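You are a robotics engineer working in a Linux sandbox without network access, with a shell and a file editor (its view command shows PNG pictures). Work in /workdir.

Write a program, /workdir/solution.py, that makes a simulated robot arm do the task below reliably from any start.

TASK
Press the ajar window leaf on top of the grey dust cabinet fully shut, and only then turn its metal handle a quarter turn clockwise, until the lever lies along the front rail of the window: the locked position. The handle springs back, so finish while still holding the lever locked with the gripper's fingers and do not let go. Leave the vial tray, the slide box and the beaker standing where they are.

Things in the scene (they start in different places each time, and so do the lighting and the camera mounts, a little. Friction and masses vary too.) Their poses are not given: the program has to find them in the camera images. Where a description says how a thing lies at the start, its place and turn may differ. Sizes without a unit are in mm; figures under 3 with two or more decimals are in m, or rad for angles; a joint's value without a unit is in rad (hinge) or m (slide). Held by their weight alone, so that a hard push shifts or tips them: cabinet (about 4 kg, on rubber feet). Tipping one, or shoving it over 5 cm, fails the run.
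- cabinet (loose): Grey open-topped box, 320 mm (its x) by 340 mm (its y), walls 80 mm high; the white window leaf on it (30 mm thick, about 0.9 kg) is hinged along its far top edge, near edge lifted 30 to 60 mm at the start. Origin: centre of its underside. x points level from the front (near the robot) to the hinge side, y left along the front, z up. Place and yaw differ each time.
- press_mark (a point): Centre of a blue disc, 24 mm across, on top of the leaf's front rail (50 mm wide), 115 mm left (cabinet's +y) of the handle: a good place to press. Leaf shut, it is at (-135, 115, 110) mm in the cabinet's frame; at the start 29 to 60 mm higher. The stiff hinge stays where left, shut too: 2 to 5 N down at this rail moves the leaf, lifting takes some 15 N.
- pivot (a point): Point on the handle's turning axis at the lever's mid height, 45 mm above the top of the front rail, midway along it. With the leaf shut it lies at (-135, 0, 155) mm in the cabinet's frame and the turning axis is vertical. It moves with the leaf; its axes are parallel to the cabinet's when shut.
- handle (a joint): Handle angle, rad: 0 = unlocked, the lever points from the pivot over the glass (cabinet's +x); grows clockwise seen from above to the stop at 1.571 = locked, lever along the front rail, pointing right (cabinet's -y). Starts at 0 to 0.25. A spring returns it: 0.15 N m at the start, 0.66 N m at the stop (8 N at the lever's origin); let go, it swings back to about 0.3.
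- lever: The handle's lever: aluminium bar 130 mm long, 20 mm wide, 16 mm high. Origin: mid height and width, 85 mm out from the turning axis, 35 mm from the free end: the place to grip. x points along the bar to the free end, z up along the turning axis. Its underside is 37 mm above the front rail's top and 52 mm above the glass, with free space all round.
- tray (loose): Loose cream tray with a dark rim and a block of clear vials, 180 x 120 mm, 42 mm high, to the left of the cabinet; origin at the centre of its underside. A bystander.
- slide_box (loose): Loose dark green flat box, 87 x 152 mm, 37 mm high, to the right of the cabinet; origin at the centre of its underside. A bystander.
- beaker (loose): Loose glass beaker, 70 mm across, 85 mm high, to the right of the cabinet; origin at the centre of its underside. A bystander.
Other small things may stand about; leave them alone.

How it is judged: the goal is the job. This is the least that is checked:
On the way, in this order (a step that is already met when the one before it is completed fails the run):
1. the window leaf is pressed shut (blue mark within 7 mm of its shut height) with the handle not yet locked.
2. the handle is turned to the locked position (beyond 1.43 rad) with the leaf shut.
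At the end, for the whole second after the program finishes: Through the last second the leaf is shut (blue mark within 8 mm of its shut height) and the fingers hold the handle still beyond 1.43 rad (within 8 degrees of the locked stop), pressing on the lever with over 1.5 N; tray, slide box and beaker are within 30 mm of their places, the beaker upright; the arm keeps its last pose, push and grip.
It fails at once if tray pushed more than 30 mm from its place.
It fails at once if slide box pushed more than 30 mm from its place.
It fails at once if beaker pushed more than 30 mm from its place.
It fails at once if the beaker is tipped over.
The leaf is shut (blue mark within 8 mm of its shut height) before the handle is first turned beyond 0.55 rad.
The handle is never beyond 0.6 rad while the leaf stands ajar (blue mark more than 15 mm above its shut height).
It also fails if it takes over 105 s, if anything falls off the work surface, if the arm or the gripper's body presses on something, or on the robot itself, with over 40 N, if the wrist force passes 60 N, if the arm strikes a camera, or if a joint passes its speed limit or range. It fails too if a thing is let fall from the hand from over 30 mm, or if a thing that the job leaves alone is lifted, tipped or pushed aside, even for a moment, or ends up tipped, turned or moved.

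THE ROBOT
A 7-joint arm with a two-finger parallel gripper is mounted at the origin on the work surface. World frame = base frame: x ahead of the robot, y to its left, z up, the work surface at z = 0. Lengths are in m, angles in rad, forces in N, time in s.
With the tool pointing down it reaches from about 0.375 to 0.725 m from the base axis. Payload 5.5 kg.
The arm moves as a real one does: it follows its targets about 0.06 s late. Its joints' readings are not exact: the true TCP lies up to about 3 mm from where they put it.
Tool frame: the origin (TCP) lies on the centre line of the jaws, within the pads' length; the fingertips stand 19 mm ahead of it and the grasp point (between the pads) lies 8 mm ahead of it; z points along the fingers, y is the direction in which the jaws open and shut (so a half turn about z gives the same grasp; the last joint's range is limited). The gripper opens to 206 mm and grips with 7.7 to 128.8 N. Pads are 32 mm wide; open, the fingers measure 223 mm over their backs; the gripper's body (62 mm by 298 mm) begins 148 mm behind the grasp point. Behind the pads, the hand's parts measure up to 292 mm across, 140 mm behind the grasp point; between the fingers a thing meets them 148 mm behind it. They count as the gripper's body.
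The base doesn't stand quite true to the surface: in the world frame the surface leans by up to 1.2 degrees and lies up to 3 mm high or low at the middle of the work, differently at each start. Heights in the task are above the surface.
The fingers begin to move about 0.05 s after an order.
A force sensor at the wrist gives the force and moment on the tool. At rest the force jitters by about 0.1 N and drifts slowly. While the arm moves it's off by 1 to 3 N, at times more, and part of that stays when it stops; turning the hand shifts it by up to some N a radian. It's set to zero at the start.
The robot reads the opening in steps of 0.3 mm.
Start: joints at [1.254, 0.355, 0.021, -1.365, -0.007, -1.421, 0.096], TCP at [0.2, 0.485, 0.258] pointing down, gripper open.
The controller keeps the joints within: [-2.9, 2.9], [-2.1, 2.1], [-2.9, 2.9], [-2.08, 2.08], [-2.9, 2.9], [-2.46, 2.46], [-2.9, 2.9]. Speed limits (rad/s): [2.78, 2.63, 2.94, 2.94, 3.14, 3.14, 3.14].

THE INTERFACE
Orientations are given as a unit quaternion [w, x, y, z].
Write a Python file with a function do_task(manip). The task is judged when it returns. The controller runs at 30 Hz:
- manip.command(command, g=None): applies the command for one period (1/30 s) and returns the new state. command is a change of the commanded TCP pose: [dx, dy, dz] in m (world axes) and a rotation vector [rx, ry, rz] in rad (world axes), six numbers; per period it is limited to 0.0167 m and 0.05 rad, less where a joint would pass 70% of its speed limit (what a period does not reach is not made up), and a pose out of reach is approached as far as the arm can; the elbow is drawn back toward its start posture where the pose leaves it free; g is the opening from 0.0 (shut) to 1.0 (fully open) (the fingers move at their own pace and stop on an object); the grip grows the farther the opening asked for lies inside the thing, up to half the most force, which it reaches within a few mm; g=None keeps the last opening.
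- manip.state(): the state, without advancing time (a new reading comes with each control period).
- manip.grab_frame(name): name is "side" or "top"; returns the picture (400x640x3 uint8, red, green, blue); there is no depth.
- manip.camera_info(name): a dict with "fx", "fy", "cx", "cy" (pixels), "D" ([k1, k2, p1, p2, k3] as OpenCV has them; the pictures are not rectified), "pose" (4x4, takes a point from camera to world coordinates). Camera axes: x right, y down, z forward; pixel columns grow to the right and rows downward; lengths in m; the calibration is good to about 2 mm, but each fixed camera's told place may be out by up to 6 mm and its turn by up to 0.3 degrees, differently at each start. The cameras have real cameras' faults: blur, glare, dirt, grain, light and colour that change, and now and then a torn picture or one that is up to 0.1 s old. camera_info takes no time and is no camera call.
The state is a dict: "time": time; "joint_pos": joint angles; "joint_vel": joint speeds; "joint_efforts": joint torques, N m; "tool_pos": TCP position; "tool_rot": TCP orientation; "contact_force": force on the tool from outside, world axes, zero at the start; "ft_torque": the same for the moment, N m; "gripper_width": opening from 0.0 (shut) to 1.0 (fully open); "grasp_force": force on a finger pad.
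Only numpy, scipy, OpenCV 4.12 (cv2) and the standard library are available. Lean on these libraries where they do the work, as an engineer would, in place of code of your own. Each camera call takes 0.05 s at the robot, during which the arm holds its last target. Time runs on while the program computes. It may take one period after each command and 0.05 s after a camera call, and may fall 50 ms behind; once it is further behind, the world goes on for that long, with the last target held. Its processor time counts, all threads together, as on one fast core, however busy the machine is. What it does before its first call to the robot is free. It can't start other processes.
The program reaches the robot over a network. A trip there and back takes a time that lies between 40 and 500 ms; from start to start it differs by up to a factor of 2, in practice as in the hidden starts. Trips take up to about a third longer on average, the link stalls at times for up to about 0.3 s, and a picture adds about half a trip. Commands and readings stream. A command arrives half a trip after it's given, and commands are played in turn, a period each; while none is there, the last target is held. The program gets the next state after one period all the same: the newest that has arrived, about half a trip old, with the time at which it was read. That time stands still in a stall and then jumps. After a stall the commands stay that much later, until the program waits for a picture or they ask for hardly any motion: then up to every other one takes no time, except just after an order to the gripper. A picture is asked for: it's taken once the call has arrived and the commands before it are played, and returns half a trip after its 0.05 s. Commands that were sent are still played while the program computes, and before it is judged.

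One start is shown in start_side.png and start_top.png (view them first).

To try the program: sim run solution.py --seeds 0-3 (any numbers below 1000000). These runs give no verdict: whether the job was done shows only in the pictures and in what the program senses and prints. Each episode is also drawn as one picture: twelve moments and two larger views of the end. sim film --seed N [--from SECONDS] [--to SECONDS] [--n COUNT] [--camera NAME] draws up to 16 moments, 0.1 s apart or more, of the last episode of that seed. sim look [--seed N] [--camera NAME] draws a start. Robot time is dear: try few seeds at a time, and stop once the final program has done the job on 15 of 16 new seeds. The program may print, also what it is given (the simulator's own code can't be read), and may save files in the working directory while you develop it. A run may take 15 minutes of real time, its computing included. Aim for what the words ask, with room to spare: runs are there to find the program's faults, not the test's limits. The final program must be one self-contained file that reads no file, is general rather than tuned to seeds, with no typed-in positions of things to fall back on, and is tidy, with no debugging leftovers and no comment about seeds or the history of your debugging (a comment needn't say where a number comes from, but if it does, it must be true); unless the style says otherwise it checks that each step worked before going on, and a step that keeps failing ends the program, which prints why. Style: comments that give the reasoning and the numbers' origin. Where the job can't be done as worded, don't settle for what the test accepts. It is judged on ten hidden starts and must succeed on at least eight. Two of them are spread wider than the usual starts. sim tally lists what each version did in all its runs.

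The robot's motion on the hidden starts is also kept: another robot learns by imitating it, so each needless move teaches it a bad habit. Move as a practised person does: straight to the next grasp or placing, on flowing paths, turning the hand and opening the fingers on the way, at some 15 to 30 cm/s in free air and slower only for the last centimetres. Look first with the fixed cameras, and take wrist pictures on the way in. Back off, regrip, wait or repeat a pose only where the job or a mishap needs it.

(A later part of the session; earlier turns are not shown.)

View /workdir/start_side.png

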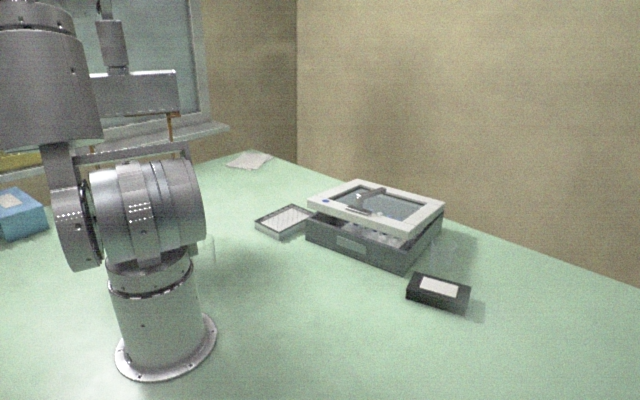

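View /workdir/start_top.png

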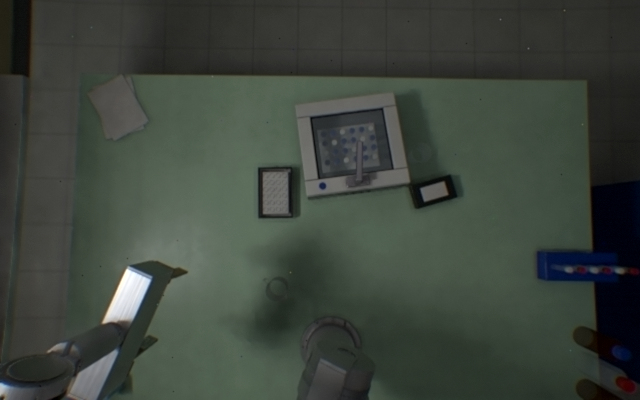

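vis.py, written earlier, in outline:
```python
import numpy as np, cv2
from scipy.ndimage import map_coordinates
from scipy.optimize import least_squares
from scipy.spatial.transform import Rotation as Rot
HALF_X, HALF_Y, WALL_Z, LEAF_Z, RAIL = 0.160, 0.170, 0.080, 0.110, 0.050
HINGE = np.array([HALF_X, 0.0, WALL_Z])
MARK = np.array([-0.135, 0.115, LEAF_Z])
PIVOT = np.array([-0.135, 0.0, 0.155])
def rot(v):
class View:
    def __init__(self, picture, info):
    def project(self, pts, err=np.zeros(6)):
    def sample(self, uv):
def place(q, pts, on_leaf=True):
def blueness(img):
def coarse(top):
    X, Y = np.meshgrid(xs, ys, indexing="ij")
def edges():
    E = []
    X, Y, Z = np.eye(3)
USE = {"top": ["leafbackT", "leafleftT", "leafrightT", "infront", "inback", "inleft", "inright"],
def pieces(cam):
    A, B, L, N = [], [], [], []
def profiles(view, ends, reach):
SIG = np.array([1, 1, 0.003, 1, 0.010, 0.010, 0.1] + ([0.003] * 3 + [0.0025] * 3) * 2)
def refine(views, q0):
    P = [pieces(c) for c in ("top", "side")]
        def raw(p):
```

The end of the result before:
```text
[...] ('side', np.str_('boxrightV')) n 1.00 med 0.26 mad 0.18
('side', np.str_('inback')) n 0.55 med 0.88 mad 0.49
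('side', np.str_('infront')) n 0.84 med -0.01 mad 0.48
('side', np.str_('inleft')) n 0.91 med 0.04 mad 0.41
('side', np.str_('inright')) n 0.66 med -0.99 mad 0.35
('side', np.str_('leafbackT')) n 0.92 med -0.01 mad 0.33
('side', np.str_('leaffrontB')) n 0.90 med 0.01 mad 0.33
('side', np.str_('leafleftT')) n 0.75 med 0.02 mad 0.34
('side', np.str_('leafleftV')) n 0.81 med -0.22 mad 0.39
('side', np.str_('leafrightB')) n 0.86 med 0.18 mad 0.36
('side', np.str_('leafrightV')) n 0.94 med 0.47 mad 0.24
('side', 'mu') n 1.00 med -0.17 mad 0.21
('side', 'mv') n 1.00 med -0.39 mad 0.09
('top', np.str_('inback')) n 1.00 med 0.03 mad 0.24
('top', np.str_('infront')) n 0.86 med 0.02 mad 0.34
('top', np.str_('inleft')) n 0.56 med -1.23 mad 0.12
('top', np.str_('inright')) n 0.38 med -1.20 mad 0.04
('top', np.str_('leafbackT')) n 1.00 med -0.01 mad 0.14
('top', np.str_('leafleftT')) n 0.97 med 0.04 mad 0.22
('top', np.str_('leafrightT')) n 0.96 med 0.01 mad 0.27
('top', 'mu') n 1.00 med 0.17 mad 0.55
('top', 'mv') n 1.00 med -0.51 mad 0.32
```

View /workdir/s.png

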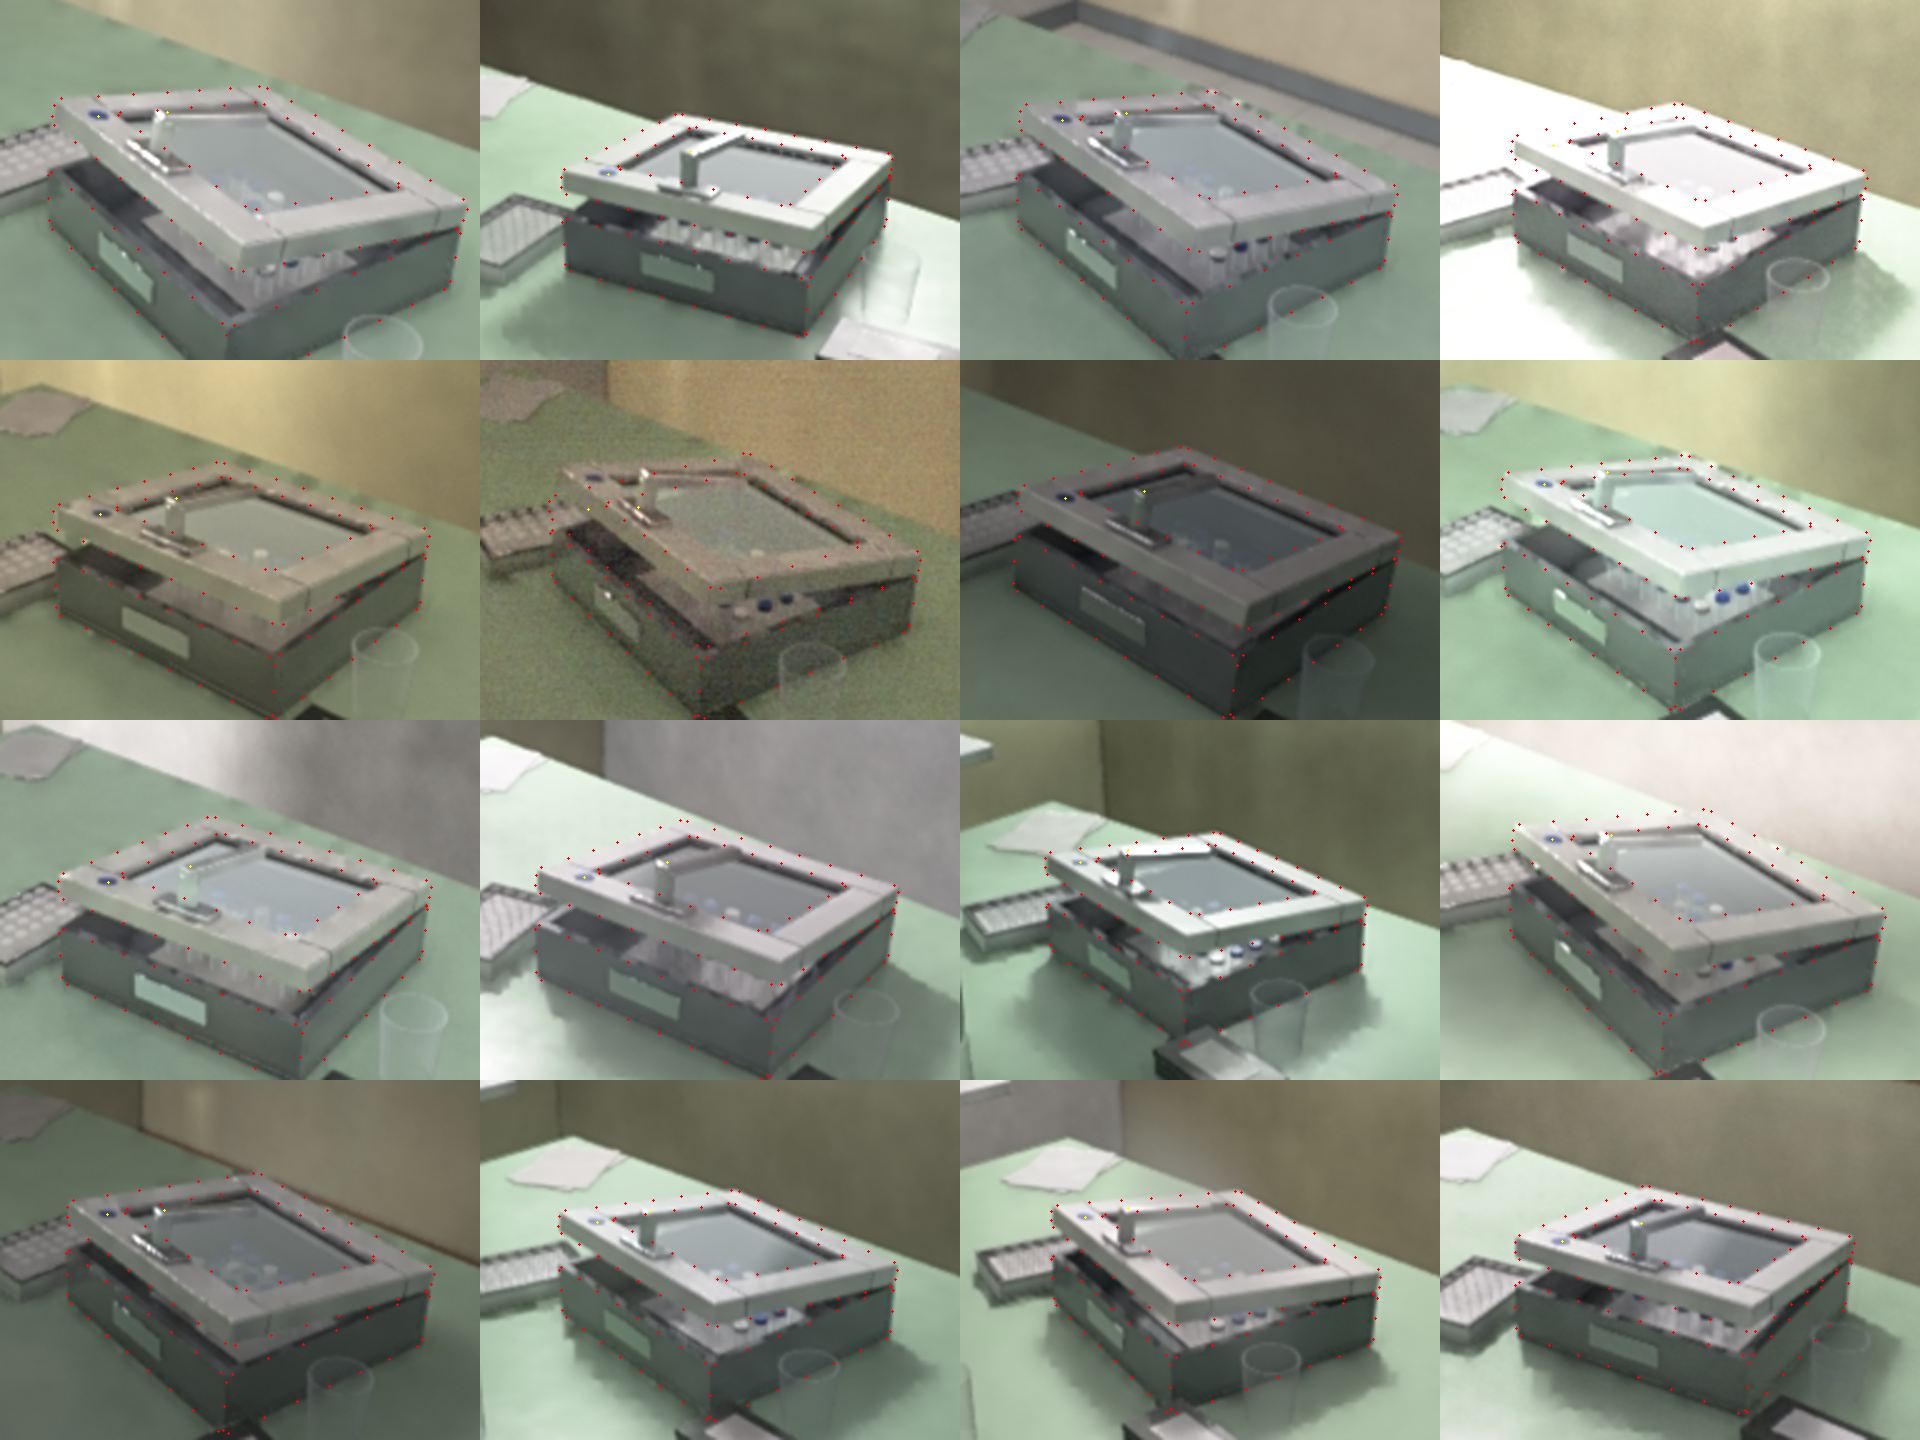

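```bash
cd /workdir; cat > vis.py <<'E'
import cv2
import numpy as np
from scipy.optimize import approx_fprime
from scipy.spatial.transform import Rotation

# ---- The cabinet, in its own frame with the leaf shut (from the task's description) ----
HALF_X, HALF_Y = 0.160, 0.170
WALL_Z, LEAF_Z = 0.080, 0.110
HINGE = np.array([HALF_X, 0.0, WALL_Z])
MARK = np.array([-0.135, 0.115, LEAF_Z])
PIVOT = np.array([-0.135, 0.0, 0.155])
GRIP_RADIUS, LEVER_END = 0.085, 0.120
LEVER_WIDTH, LEVER_HEIGHT = 0.020, 0.016
LOCKED = 1.571
PANE_X = 0.110  # half the window's opening: the front rail is 50 mm wide
PANE_Y = 0.116  # measured in the pictures


class Failure(Exception):
    """A step did not work; the text says why."""


def rot(x=0.0, y=0.0, z=0.0):
    """Rotation matrix of a rotation vector."""
    return cv2.Rodrigues(np.array([x, y, z], float))[0]


# =============================== Seeing ===============================
# The fit has 19 unknowns: the cabinet's x, y, z and yaw, the surface's lean (2), the leaf's
# angle, and the error of each camera's told place (3) and turn (3). SPREAD is how far each is
# expected to stray: about half the limit that the task states, and wide where it states none.
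YAW, AJAR = 3, 6
CAMERA_ERROR = {"top": slice(7, 13), "side": slice(13, 19)}
SPREAD = np.array([1, 1, 0.003, 1, 0.01, 0.01, 0.1] + 2 * (3 * [0.003] + 3 * [0.0025]))


def to_world(fit, points, ajar):
    """Cabinet points in the world, after swinging them about the hinge by `ajar` (one angle or one each)."""
    x, y, z = np.moveaxis(points - HINGE, -1, 0)
    c, s = np.cos(ajar), np.sin(ajar)
    swung = np.stack(np.broadcast_arrays(c * x + s * z, y, c * z - s * x), -1) + HINGE
    return swung @ (rot(fit[4], fit[5]) @ rot(z=fit[YAW])).T + fit[:3]


def lever_point(angle, out, left=0.0, up=0.0):
    """A point of the lever, in the cabinet's frame, with the handle turned clockwise by `angle`."""
    return PIVOT + rot(z=-angle) @ [out, left, up]


class View:
    """One picture and the model of the camera that took it."""

    def __init__(self, name, picture, info):
        self.name = name
        self.matrix = np.array([[info["fx"], 0, info["cx"]], [0, info["fy"], info["cy"]], [0, 0, 1.0]])
        self.distortion = np.asarray(info["D"], float)
        self.pose = np.asarray(info["pose"], float)
        # The blur evens out grain; the offset keeps colour ratios finite in black areas.
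        self.image = cv2.GaussianBlur(picture.astype(np.float32), (0, 0), 0.7) + 12.0

    def project(self, fit, points):
        """Pixels of world points, allowing for the camera's fitted error."""
        error = fit[CAMERA_ERROR[self.name]]
        local = (points.reshape(-1, 3) - self.pose[:3, 3] - error[:3]) @ (rot(*error[3:]) @ self.pose[:3, :3])
        pixels = cv2.projectPoints(local, np.zeros(3), np.zeros(3), self.matrix, self.distortion)[0]
        return pixels.reshape(points.shape[:-1] + (2,))

    def sample(self, pixels):
        """Colours at an array of pixels."""
        grid = pixels.reshape(len(pixels), -1, 2).astype(np.float32)
        colours = cv2.remap(self.image, grid, None, cv2.INTER_LINEAR, borderMode=cv2.BORDER_REPLICATE)
        return colours.reshape(pixels.shape[:-1] + (3,))

    def contrast(self, ends, reach, sign=0):
        """Edge strength beside each image segment, averaged along it, out to `reach` pixels either way.

        Returns the segments' normals, the offsets along them and the strengths. The strength is a share
        of the local brightness, so it does not depend on the light. Where `sign` is not 0, only an edge
        that gets brighter (+1) or darker (-1) along the normal counts.
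        """
        run = ends[:, 1] - ends[:, 0]
        normals = np.stack([-run[:, 1], run[:, 0]], 1) / np.linalg.norm(run, axis=1)[:, None]
        offsets = np.arange(-reach - 0.5, reach + 0.51, 0.25)
        along = np.linspace(ends[:, 0], ends[:, 1], 12, axis=1)
        colours = self.sample(along[:, :, None] + normals[:, None, None] * offsets[:, None]).mean(1)
        step = (colours[:, 4:] - colours[:, :-4]) / colours.mean(1, keepdims=True)
        allowed = step.sum(2) * np.reshape(sign, (-1, 1)) >= 0
        return normals, offsets[2:-2], np.linalg.norm(step, axis=2) * allowed


def blue_spots(colours, size):
    """0..1: how much bluer than its surroundings a spot of about `size` pixels' radius is."""
    logs = np.log(colours)
    blue = logs[..., 2] - logs[..., :2].mean(-1)
    return np.clip((cv2.GaussianBlur(blue, (0, 0), size / 2) - cv2.GaussianBlur(blue, (0, 0), 2 * size)) / 0.2, 0, 1)


def outline(camera):
    """The cabinet's edges that a camera sees well, cut into pieces of about 5 cm.

    Returns the pieces' ends, whether each swings with the leaf, and its sign for View.contrast:
    the white leaf is brighter than its black seal and than the gap below it, the grey box darker than
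    the table. Against the table the leaf may be brighter or darker.
    """
    def corners(x, y, z):
        return np.array([[x, y, z], [-x, y, z], [-x, -y, z], [x, -y, z]])

    back_left, front_left, front_right, back_right = range(4)
    top, under, foot = (corners(HALF_X, HALF_Y, z) for z in (LEAF_Z, WALL_Z, 0.0))
    pane = corners(PANE_X, PANE_Y, LEAF_Z)
    edges = [(top[back_right], top[back_left], 1, 0), (top[back_left], top[front_left], 1, 0)]
    if camera == "top":
        edges += [(top[front_right], top[back_right], 1, 0)]
        edges += [(pane[i - 1], pane[i], 1, 1) for i in range(4)]
    else:
        edges += [(pane[back_right], pane[back_left], 1, 1), (pane[back_left], pane[front_left], 1, 1)]
        for a, b in ((front_left, front_right), (front_right, back_right)):
            edges += [(under[a], under[b], 1, -1), (foot[a], foot[b], 0, 1)]
        for a in (front_left, back_right):
            edges += [(top[a], under[a], 1, 0), (under[a], foot[a], 0, 0)]
    ends, kinds = [], []
    for a, b, *kind in edges:
        length = np.linalg.norm(b - a)
        margin = 0.008 * (b - a) / length  # corners are blurred
        cuts = np.linspace(a + margin, b - margin, max(1, round(length / 0.05)) + 1)
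        ends += zip(cuts[:-1], cuts[1:])
        kinds += [kind] * (len(cuts) - 1)
    swings, sign = np.array(kinds).T
    return np.array(ends), swings[:, None], sign


def search_top(view):
    """Rough place and yaw: slide the leaf's two rectangles and its mark over a map of the top picture."""
    cell, half = 0.007, 36  # a map cell; the template's half size in cells, more than the leaf's half diagonal
    fit = np.zeros(len(SPREAD))
    fit[AJAR] = 0.15  # half way between 30 and 60 mm of lift
    centre = to_world(fit, np.array([0, 0, LEAF_Z]), fit[AJAR])
    ground = np.stack(np.meshgrid(np.arange(0.15, 1.15, cell), np.arange(-0.65, 0.65, cell), centre[2]), -1)[:, :, 0]
    colours = view.sample(view.project(fit, ground))
    spots = blue_spots(colours, 0.012 / cell)
    gx, gy = (cv2.Sobel(np.log(colours), cv2.CV_32F, *order) / 8 for order in ((1, 0), (0, 1)))
    xx, xy, yy = (gx * gx).sum(2), (gx * gy).sum(2), (gy * gy).sum(2)
    best = -np.inf
    for yaw in np.arange(-0.8, 0.81, 0.05):
        c, s = np.cos(yaw), np.sin(yaw)
        cells = lambda points: np.round(np.array(points) @ [[c, s], [-s, c]] / cell).astype(np.int32)
        # Positive on edges that run across the cabinet, negative on those that run along it.
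        facing = np.tanh((np.sqrt(abs(c * c * xx + 2 * c * s * xy + s * s * yy))
                          - np.sqrt(abs(s * s * xx - 2 * c * s * xy + c * c * yy))) / 0.06)
        template = np.zeros((2 * half + 1, 2 * half + 1), np.float32)
        for x, y in ((HALF_X, HALF_Y), (-HALF_X, -HALF_Y), (PANE_X, PANE_Y), (-PANE_X, -PANE_Y)):
            cv2.polylines(template, [half + cells([[x, y], [x, -y]])], False, 1.0)
            cv2.polylines(template, [half + cells([[x, y], [-x, y]])], False, -1.0)
        score = cv2.filter2D(facing.astype(np.float32), -1, template / abs(template).sum(),
                             borderType=cv2.BORDER_CONSTANT)
        score += 0.3 * np.roll(spots, -cells(MARK[:2]), (1, 0))
        _, peak, _, (column, row) = cv2.minMaxLoc(score)
        if peak > best:
            best, fit[:2], fit[YAW] = peak, ground[row, column, :2] - centre[:2], yaw
    search_top.best = best
    return fit


def search_side(view, fit):
    """Rough leaf angle, and the shift in pixels that lays the outline onto the side picture."""
    ends, swings, sign = outline("side")
    shifts = np.mgrid[-9:10, -9:10].reshape(2, -1).T  # both cameras' errors together stay under 25 mm: 9 pixels
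    spots = blue_spots(view.image, 3.0)
    best = -np.inf
    for ajar in np.arange(0.06, 0.26, 0.01):
        pixels = view.project(fit, to_world(fit, ends, ajar * swings))
        normals, offsets, strength = view.contrast(pixels, 13, sign)
        index = np.round((shifts @ normals.T - offsets[0]) / 0.25).astype(int)
        score = np.tanh(strength / 0.15)[np.arange(len(ends)), index].mean(1)
        column, row = np.round(view.project(fit, to_world(fit, MARK, ajar)) + shifts).astype(int).T
        score += 0.15 * spots[row.clip(0, spots.shape[0] - 1), column.clip(0, spots.shape[1] - 1)]
        if score.max() > best:
            best, found = score.max(), (ajar, shifts[score.argmax()])
    return found


def fit_cabinet(views):
    """Fit the outline to both pictures at once. Returns the fit and, per picture, the share of edges it explains."""
    fit = search_top(views[0])
    fit[AJAR], side_shift = search_side(views[1], fit)
    prior, models, shifts = fit.copy(), [outline(view.name) for view in views], [0, side_shift]

    def pixels(trial):
        return [view.project(trial, to_world(trial, ends, trial[AJAR] * swings))
                for view, (ends, swings, _) in zip(views, models)]

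    for reach in (3.5, 2.5, 1.5, 1.5):
        normals, seen, weights = [], [], []
        for view, ends, shift, (_, _, sign) in zip(views, pixels(fit), shifts, models):
            normal, offsets, strength = view.contrast(ends + shift, reach, sign)
            offset = offsets[strength.argmax(1)]
            normals.append(normal)
            seen.append(((ends + shift).mean(1) * normal).sum(1) + offset)
            weights.append(np.tanh(strength.max(1) / 0.1) * (abs(offset) < reach))  # a peak at the rim is no edge
        normals, seen, weights, shifts = np.vstack(normals), np.hstack(seen), np.hstack(weights), [0, 0]

        def misses(trial):
            return (np.vstack(pixels(trial)).mean(1) * normals).sum(1) - seen

        # One linearisation per round keeps the computing time short. The reweighting (Cauchy, half a pixel)
        # takes the say from pieces that caught a shadow, a vial or the beaker instead of their edge.
        miss, slope = misses(fit), approx_fprime(fit, misses, 1e-6)
        trust = weights / 0.5
        for _ in range(8):
            change = np.linalg.lstsq(np.vstack([slope * trust[:, None], np.diag(1 / SPREAD)]),
                                     np.hstack([-miss * trust, (prior - fit) / SPREAD]), rcond=None)[0]
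            trust = weights / np.hypot(0.5, miss + slope @ change)
        fit = fit + change
    explained = (abs(misses(fit)) < 0.8) & (weights > 0.25)
    fit_cabinet.dbg = misses(fit), weights
    return fit, [part.mean() for part in np.split(explained, [len(models[0][0])])]


def fit_handle(views, fit):
    """The handle's angle: where the lever's long edges show most contrast in the two pictures."""
    w, h = LEVER_WIDTH / 2, LEVER_HEIGHT / 2
    silhouette = {"top": [(w, h), (-w, h)], "side": [(w, h), (-w, -h)]}
    cuts = np.linspace(0.04, LEVER_END - 0.005, 4)
    angles = np.arange(-0.03, 0.34, 0.01)
    score = np.zeros(len(angles))
    for view in views:
        ends = np.array([[lever_point(angle, out, *edge) for out in piece] for angle in angles
                         for edge in silhouette[view.name] for piece in zip(cuts[:-1], cuts[1:])])
        strength = view.contrast(view.project(fit, to_world(fit, ends, fit[AJAR])), 0.5)[2]
        score += np.sqrt(strength).reshape(len(angles), -1).mean(1)
    fit_handle.score = score
    return max(0.0, angles[score.argmax()])
E
cat > t2.py <<'E'
import pickle,glob,time,collections,sys,importlib
import numpy as np, cv2
M=importlib.import_module(sys.argv[1] if len(sys.argv)>1 else 'vis'); globals().update(vars(M))
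cv2.setNumThreads(1)
np.set_printoptions(linewidth=200,suppress=True)
T=[];S=[]; MS=[];WS=[];MK=[]
for f in sorted(glob.glob(sys.argv[2] if len(sys.argv)>2 else 'data/cap*.pkl')):
    d=pickle.load(open(f,'rb'))
    t0=time.process_time()
    V=[View(c,d[c][0],d[c+'_info']) for c in ('top','side')]
    p,ex=fit_cabinet(V); h=fit_handle(V,p)
    print(f[5:10],(p*1000).round(0).astype(int),np.round(ex,2),round(h,2),round(getattr(search_top,'best',0),2),round(time.process_time()-t0,3))
    if hasattr(fit_cabinet,'dbg'): MS.append(fit_cabinet.dbg[0]);WS.append(fit_cabinet.dbg[1])
    mk=[]
    for i,(v,c,L) in enumerate(zip(V,('top','side'),(T,S))):
        ctr=v.project(p,to_world(p,np.array([0,0,.07]),0)).astype(int)
        o=ctr-[96,72]
        im=cv2.resize(np.pad(d[c][0],((100,100),(100,100),(0,0)))[100+o[1]:o[1]+244,100+o[0]:o[0]+292],None,fx=2.5,fy=2.5,interpolation=cv2.INTER_CUBIC)
        e,sw,_=outline(c)
        dr=lambda pts,col:[cv2.circle(im,tuple(pt.round().astype(int).tolist()),1,col,-1) for pt in ((v.project(p,pts)-o+.5)*2.5-.5).reshape(-1,2)]
        dr(to_world(p,e,p[6]*sw),(255,0,0))
        dr(to_world(p,np.array([MARK]+[lever_point(h,r,l,.008) for r in (0,.06,.12) for l in (-.01,.01)]),p[6]),(255,0,255))
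        m=v.project(p,to_world(p,MARK,p[6])); g=np.stack(np.meshgrid(*[np.arange(-7,7.1,.5)]*2),-1)
        b=v.sample(m+g); b=b[...,2]/b[...,:2].mean(-1); b=np.clip(b-(b.max()+np.median(b))/2,0,None)
        mk+=[(b*g[...,k]).sum()/b.sum() for k in (0,1)]
        L.append(im)
    MK.append(mk)
print('mark',np.median(MK,0).round(2),np.std(MK,0).round(2))
if MS:
    MS=np.where(np.array(WS)>.25,MS,np.nan); e=np.vstack([outline(c)[0] for c in ('top','side')])
    dirs=e[:,1]-e[:,0]; brk=[0]+[i for i in range(1,len(e)) if np.linalg.norm(e[i,0]-e[i-1,1])>1e-6]+[len(e)]
    for a,b in zip(brk,brk[1:]): print(e[a,0].round(3),e[b-1,1].round(3),np.isfinite(MS[:,a:b]).mean().round(2),np.nanmedian(MS[:,a:b],0).round(2))
for n,L in (('t',T),('s',S)):
    L=L[-16:]; L+=[L[0]*0]*(-len(L)%4)
    cv2.imwrite(n+'.png',np.vstack([np.hstack(L[i:i+4]) for i in range(0,len(L),4)])[...,::-1])
E
OMP_NUM_THREADS=1 python3 t2.py
```

View /workdir/t.png

```text
cap00 [ 555 -143   -3 -244    9    3  192    0    0    0    0    0    0    0    0    3    0   -2    0] [0.76 0.78] 0.09 1.0 0.513
cap01 [715  57  -3 229   1  13 123   2  -2   0  -2  -2   0  -2   2   3   2  -2   2] [0.62 0.87] 0.08 0.99 0.474
cap02 [ 605  -41   -1 -206    9   -3  200    1    2    1    1    0    0   -1   -2    0   -1    0    0] [0.76 0.85] 0.18 1.02 0.432
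cap03 [ 693   20   -3 -112   15   -7  147    0    0    4    0   -1    0    0    0   -1   -1    1    0] [0.78 0.67] 0.03 1.01 0.411
cap04 [575  29  -1  38  -3  -9 126   0   1  -1   0   0   1   0  -1   1   1   0  -1] [0.73 0.78] 0.19 1.1 0.432
cap05 [ 601    5   -3 -211   -5   11  203    2    1    2    1   -2    1   -2   -1    1    0   -1    0] [0.76 0.78] 0.07 1.07 0.466
cap06 [ 689 -127    0  -58    3   10  112    2    1    1    1   -1    0   -2   -1   -1   -1    0    0] [0.78 0.85] 0.01 1.1 0.537
cap07 [ 594   16   -1 -135    7   -4  203    1    2    1    1    0    0   -1   -2    0   -1    0   -1] [0.76 0.81] 0.18 1.09 0.39
cap08 [590  -2  -2 142  -5   7 130   1   0   0  -1  -1   0  -1   0   2   2  -1   0] [0.76 0.94] 0.12 1.12 0.414
cap09 [635  24  -4 139   2   8 141  -1   1   1   1   1   1   1  -1   2   1  -3  -2] [0.78 0.69] 0.18 0.99 0.452
cap10 [ 674  222   -1 -159  -11  -10  148   -1    2    2    2    1    1    1   -2    0    0    0   -2] [0.78 0.81] 0.21 1.05 0.351
cap11 [ 617  -33    0 -232   -3   -6  169    2    0    1    0   -2    0   -2    0   -2   -1    2    1] [0.76 0.7 ] 0.09 0.96 0.415
cap12 [ 627   19   -2 -177    4   13  120    1    2    2    2   -1    0   -1   -2    0   -1   -1   -1] [0.76 0.74] 0.16 1.08 0.456
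cap13 [ 627  156   -3 -118    5    3  163   -1    0    1    0    1    0    1    0    2    0   -2    0] [0.78 0.8 ] 0.0 1.08 0.45
cap14 [ 629  178   -3 -231    9   -5  146    0    0    1    0    0   -1    0    0    2    1   -1    1] [0.78 0.8 ] 0.04 1.09 0.444
cap15 [670  65  -1 186  -5 -10 129   0  -1   1  -1   0   1   0   1   1   1   0   0] [0.78 0.78] 0.16 1.04 0.437
mark [ 0.26 -0.25 -0.09 -0.1 ] [0.49 0.23 0.21 0.26]
[ 0.16  -0.162  0.11 ] [0.16  0.162 0.11 ] 1.0 [ 0.03 -0.   -0.01  0.   -0.    0.02  0.04]
[0.152 0.17  0.11 ] [-0.152  0.17   0.11 ] 1.0 [0.18 0.25 0.24 0.25 0.19 0.13]
[-0.152 -0.17   0.11 ] [ 0.152 -0.17   0.11 ] 0.94 [0.17 0.23 0.21 0.18 0.02 0.35]
[ 0.11  -0.108  0.11 ] [0.11  0.108 0.11 ] 1.0 [-0.02 -0.02 -0.24 -0.25 -0.23]
[0.102 0.116 0.11 ] [-0.102  0.116  0.11 ] 0.0 [nan nan nan nan]
[-0.11   0.108  0.11 ] [-0.11  -0.108  0.11 ] 0.89 [-0.14 -0.16 -0.02 -0.29 -0.24]
[-0.102 -0.116  0.11 ] [ 0.102 -0.116  0.11 ] 0.02 [-1.14   nan   nan   nan]
[ 0.16  -0.162  0.11 ] [0.16  0.162 0.11 ] 0.94 [ 0.15  0.23  0.03  0.    0.    0.02 -0.01]
[0.152 0.17  0.11 ] [-0.152  0.17   0.11 ] 0.82 [0.01 0.   0.26 0.27 0.24 0.24]
[ 0.11  -0.108  0.11 ] [0.11  0.108 0.11 ] 0.57 [0.96 0.77 0.76 0.52 0.49]
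[0.102 0.116 0.11 ] [-0.102  0.116  0.11 ] 0.88 [-0.7  -0.52 -0.44 -0.29]
[-0.16   0.162  0.08 ] [-0.16  -0.162  0.08 ] 0.79 [-0.02 -0.26 -0.01  0.02  0.09  0.06  0.19]
[-0.16   0.162  0.   ] [-0.16  -0.162  0.   ] 0.98 [ 0.19  0.03  0.13  0.01  0.02 -0.01 -0.03]
[-0.152 -0.17   0.08 ] [ 0.152 -0.17   0.08 ] 0.78 [-0.51 -0.48  0.02  0.03  0.25  0.55]
[-0.152 -0.17   0.   ] [ 0.152 -0.17   0.   ] 0.88 [-0.05 -0.07 -0.2  -0.25 -0.22 -0.27]
[-0.16   0.17   0.102] [-0.16   0.17   0.088] 0.81 [0.53]
[-0.16   0.17   0.072] [-0.16   0.17   0.008] 0.97 [0.18 0.03]
[ 0.16  -0.17   0.102] [ 0.16  -0.17   0.088] 0.81 [-0.42]
[ 0.16  -0.17   0.072] [ 0.16  -0.17   0.008] 1.0 [-0.18 -0.1 ]
/workdir/t2.py:32: RuntimeWarning: All-NaN slice encountered
  for a,b in zip(brk,brk[1:]): print(e[a,0].round(3),e[b-1,1].round(3),np.isfinite(MS[:,a:b]).mean().round(2),np.nanmedian(MS[:,a:b],0).round(2))
```

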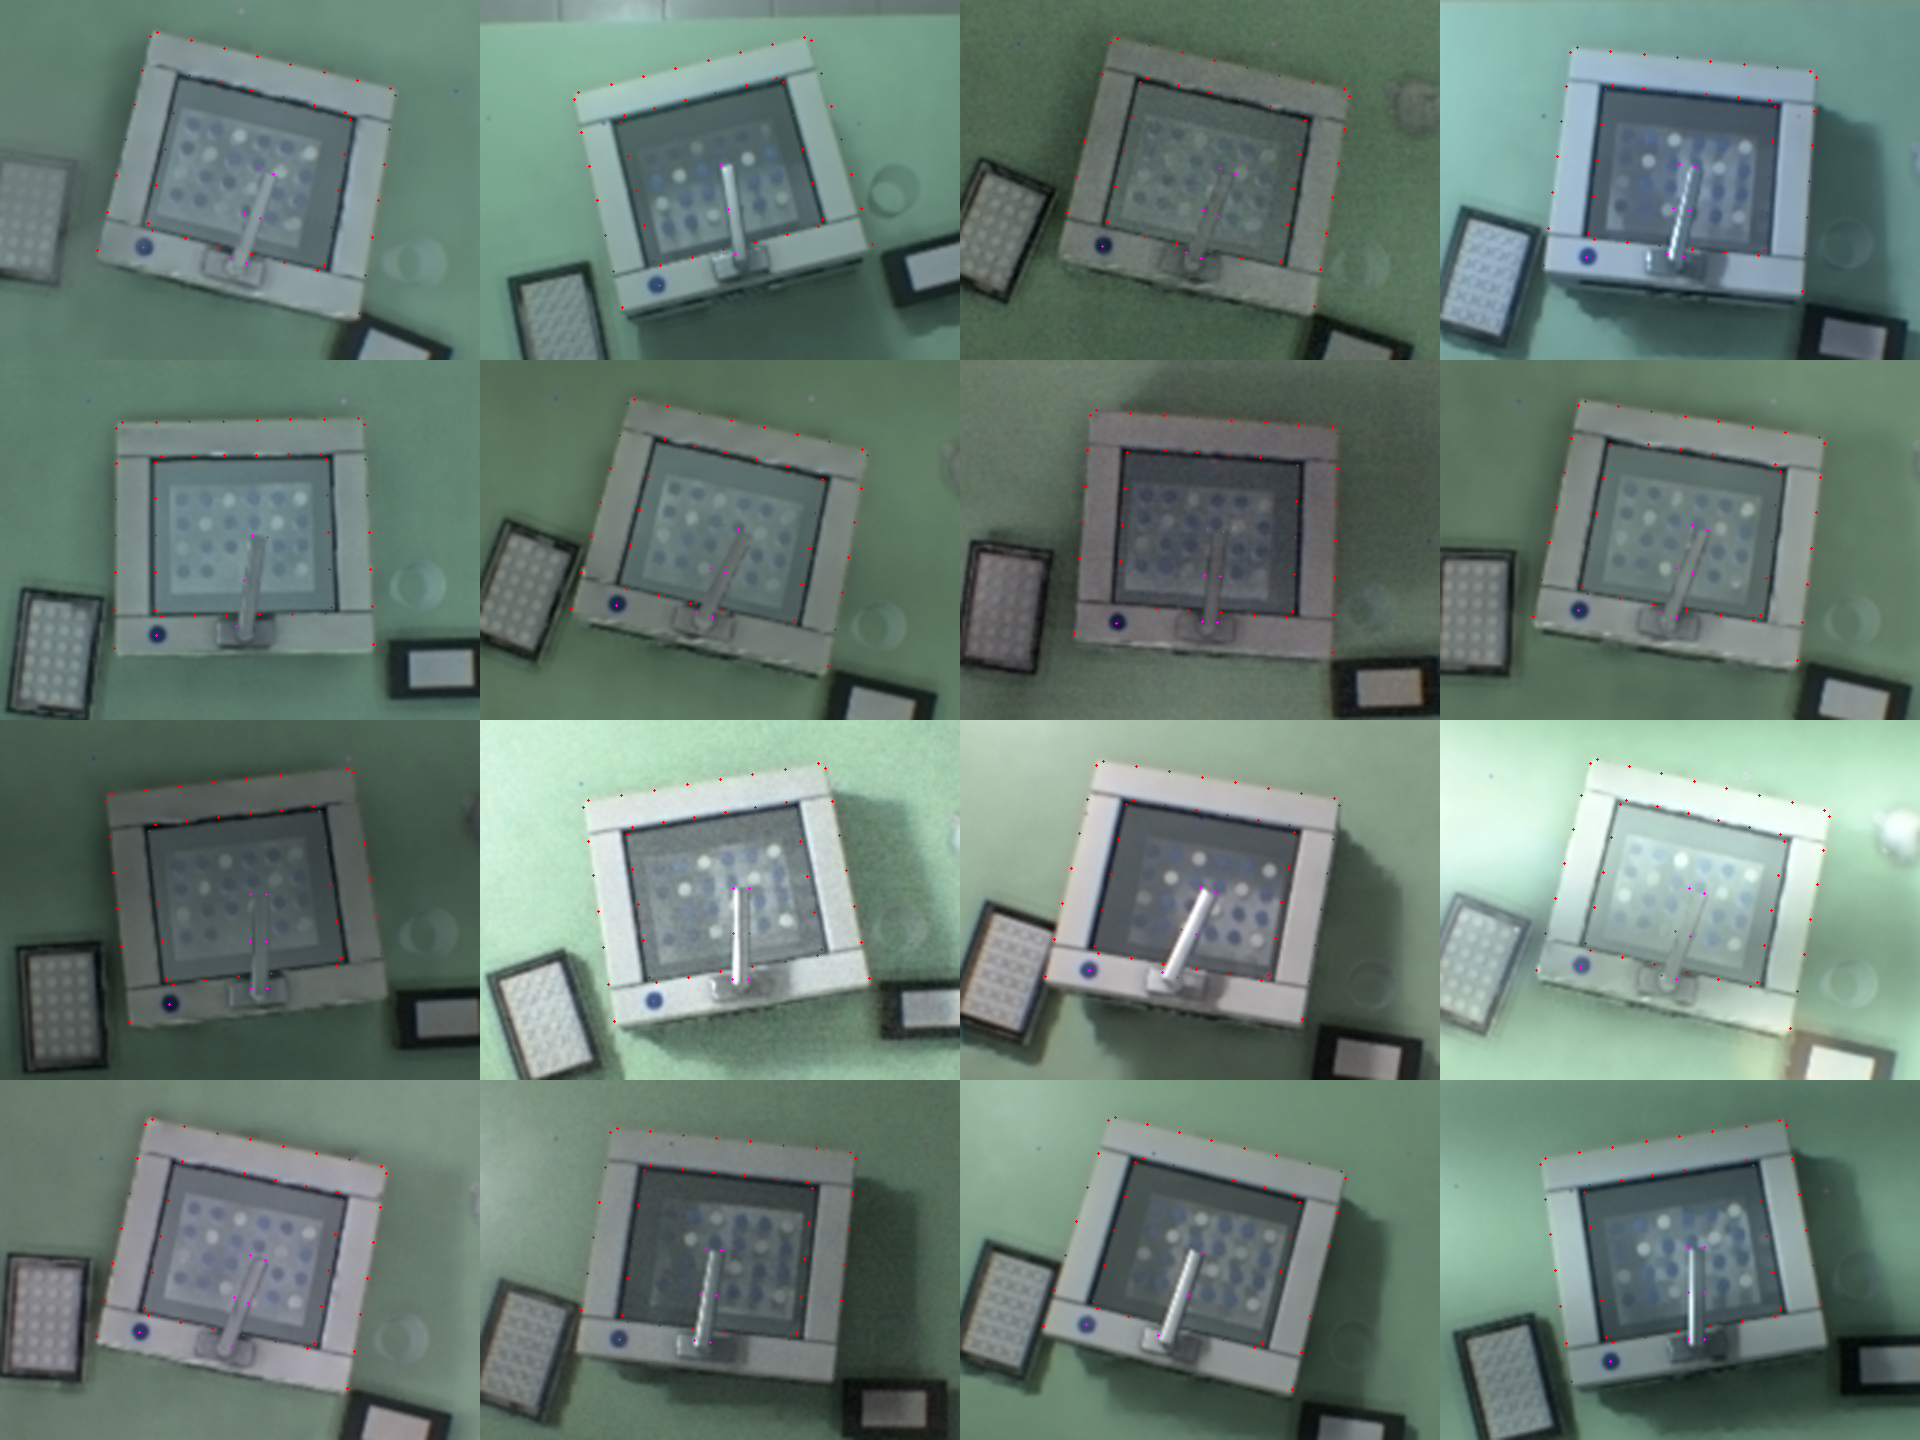

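```bash
cd /workdir; sed -i 's/^PANE_Y = 0.116/PANE_Y = 0.125/' vis.py; OMP_NUM_THREADS=1 python3 t2.py 2>&1
cat > t3.py <<'E'
import pickle,glob
from vis import *
np.set_printoptions(linewidth=250,suppress=True)
L=[]
for f in sorted(glob.glob('data/cap*.pkl')):
    d=pickle.load(open(f,'rb'))
    V=[View(c,d[c][0],d[c+'_info']) for c in ('top','side')]
    p,ex=fit_cabinet(V)
    print(f[5:10],[round(fit_handle(v,p),2) for v in (V[:1],V[1:],V)])
    row=[]
    for v in V:
        A,Rr=np.meshgrid(np.linspace(-.3,.55,171),np.linspace(.14,.02,240))
        pts=PIVOT+np.stack([Rr*np.cos(A),-Rr*np.sin(A),0*A+(.008 if v.name=='top' else 0)],-1)
        im=v.sample(v.project(p,to_world(p,pts,p[6]))); im=(im-im.min())/(im.max()-im.min())*255
        im[:8,60]=im[:8,110]=(0,255,0)
        im[-20:,int((fit_handle([v],p)+.3)/.005)]=(255,0,0)
        row.append(im.astype(np.uint8))
    L.append(np.hstack(row))
cv2.imwrite('v.png',np.vstack([np.hstack(L[i:i+4]) for i in range(0,16,4)])[...,::-1])
E
python3 t3.py
```

View /workdir/v.png

```text
cap00 [ 556 -143   -3 -245    7    3  192    1    0    0    0    0    0   -1    0    3    1   -2    0] [0.97 0.85] 0.09 1.04 0.391
cap01 [717  60  -5 227  -2  11 119   2  -2   2  -2  -2   0  -2   2   3   3  -2   2] [0.86 0.87] 0.1 1.04 0.363
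cap02 [ 605  -41   -1 -205    7   -4  200    1    2    0    1    0    0   -1   -2    1   -1    0    0] [0.97 0.87] 0.18 1.02 0.343
cap03 [ 693   20   -3 -112   14   -7  146    0    0    4    0   -1    0    0    0   -1   -1    1    0] [1.   0.65] 0.02 1.04 0.351
cap04 [577  29  -1  37  -5  -9 126   1   1  -1   1   0   1  -1  -1   2   1  -1  -1] [0.92 0.83] 0.19 1.14 0.409
cap05 [ 600    5   -2 -211   -4   11  204    2    1    1    1   -2    1   -2   -1    1    0   -1    0] [0.97 0.8 ] 0.23 1.04 0.367
cap06 [ 690 -126    0  -60   -1   10  111    3    1    0    1   -2    0   -3   -1    0   -1    0    1] [1.   0.87] 0.01 1.12 0.409
cap07 [ 594   16   -1 -133    9   -5  202    1    2    1    1    0    0   -1   -2    0   -1    0   -1] [0.97 0.85] 0.16 1.1 0.345
cap08 [591  -2  -2 141  -6   7 129   1   0  -1   0  -1   0  -1   0   3   2  -2   1] [0.97 0.85] 0.12 1.14 0.401
cap09 [636  24  -4 137  -3   8 139  -1   2   1   1   1   1   1  -2   3   1  -3  -2] [1.   0.74] 0.19 1.05 0.376
cap10 [ 674  222   -1 -159  -11  -10  149   -1    2    1    1    1    1    1   -2    0    0    0   -2] [1.  0.8] 0.2 1.08 0.35
cap11 [ 618  -33    0 -231   -7    2  167    3    1    1    1   -2    0   -3   -1   -1    0    1    1] [0.97 0.7 ] 0.08 1.01 0.403
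cap12 [ 627   19   -2 -178    3   14  121    1    2    2    2   -1    0   -1   -2    0   -1   -1   -1] [0.97 0.83] 0.16 1.13 0.35
cap13 [ 627  156   -2 -118    2    5  163    0    0   -1    0    0    0    0    0    3    1   -2    0] [1.   0.81] 0.01 1.13 0.366
cap14 [ 629  177   -2 -232    7   -3  145    0    0    0    0    0   -1    0    0    3    1   -1    1] [0.97 0.8 ] 0.04 1.11 0.481
cap15 [671  66  -1 186  -6 -13 128   1  -1   0   0  -1   0  -1   1   1   1   0   0] [1.  0.8] 0.16 1.12 0.372
mark [ 0.2  -0.35 -0.19 -0.29] [0.29 0.22 0.17 0.15]
[ 0.16  -0.162  0.11 ] [0.16  0.162 0.11 ] 1.0 [ 0.03 -0.    0.   -0.   -0.01  0.01  0.12]
[0.152 0.17  0.11 ] [-0.152  0.17   0.11 ] 1.0 [0.15 0.22 0.23 0.25 0.21 0.19]
[-0.152 -0.17   0.11 ] [ 0.152 -0.17   0.11 ] 1.0 [0.18 0.27 0.26 0.25 0.22 0.5 ]
[ 0.11  -0.117  0.11 ] [0.11  0.117 0.11 ] 1.0 [-0.   -0.02 -0.24 -0.25 -0.24]
[0.102 0.125 0.11 ] [-0.102  0.125  0.11 ] 1.0 [-0.03 -0.02 -0.06 -0.03]
[-0.11   0.117  0.11 ] [-0.11  -0.117  0.11 ] 0.9 [-0.2  -0.12  0.01 -0.26 -0.26]
[-0.102 -0.125  0.11 ] [ 0.102 -0.125  0.11 ] 1.0 [-0.22 -0.22 -0.23 -0.23]
[ 0.16  -0.162  0.11 ] [0.16  0.162 0.11 ] 0.93 [ 0.01  0.19  0.01 -0.21 -0.21 -0.08 -0.2 ]
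[0.152 0.17  0.11 ] [-0.152  0.17   0.11 ] 0.81 [-0.06 -0.07 -0.02  0.07 -0.01  0.19]
[ 0.11  -0.117  0.11 ] [0.11  0.117 0.11 ] 0.7 [0.7  0.76 0.72 0.48 0.28]
[0.102 0.125 0.11 ] [-0.102  0.125  0.11 ] 0.91 [0.25 0.35 0.22 0.24]
[-0.16   0.162  0.08 ] [-0.16  -0.162  0.08 ] 0.77 [0.16 0.06 0.05 0.1  0.17 0.13 0.06]
[-0.16   0.162  0.   ] [-0.16  -0.162  0.   ] 0.98 [ 0.24  0.01  0.12  0.06  0.    0.01 -0.12]
[-0.152 -0.17   0.08 ] [ 0.152 -0.17   0.08 ] 0.78 [-0.18 -0.41 -0.02  0.12  0.25  0.71]
[-0.152 -0.17   0.   ] [ 0.152 -0.17   0.   ] 0.9 [-0.01 -0.16 -0.22 -0.23 -0.22 -0.24]
[-0.16   0.17   0.102] [-0.16   0.17   0.088] 0.81 [0.26]
[-0.16   0.17   0.072] [-0.16   0.17   0.008] 0.97 [-0. -0.]
[ 0.16  -0.17   0.102] [ 0.16  -0.17   0.088] 0.88 [-0.5]
[ 0.16  -0.17   0.072] [ 0.16  -0.17   0.008] 1.0 [-0.27 -0.06]
cap00 [np.float64(0.12), np.float64(0.04), np.float64(0.09)]
cap01 [np.float64(0.15), 0.0, np.float64(0.1)]
cap02 [np.float64(0.19), np.float64(0.1), np.float64(0.18)]
cap03 [np.float64(0.13), np.float64(0.04), np.float64(0.02)]
cap04 [np.float64(0.19), np.float64(0.18), np.float64(0.19)]
cap05 [np.float64(0.24), np.float64(0.14), np.float64(0.23)]
cap06 [np.float64(0.09), 0.0, np.float64(0.01)]
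cap07 [np.float64(0.16), np.float64(0.19), np.float64(0.16)]
cap08 [np.float64(0.12), np.float64(0.09), np.float64(0.12)]
cap09 [np.float64(0.19), np.float64(0.15), np.float64(0.19)]
cap10 [np.float64(0.21), 0.0, np.float64(0.2)]
cap11 [np.float64(0.16), np.float64(0.06), np.float64(0.08)]
cap12 [np.float64(0.16), 0.0, np.float64(0.16)]
cap13 [np.float64(0.01), np.float64(0.28), np.float64(0.01)]
cap14 [np.float64(0.04), np.float64(0.33), np.float64(0.04)]
cap15 [np.float64(0.17), np.float64(0.07), np.float64(0.16)]
```

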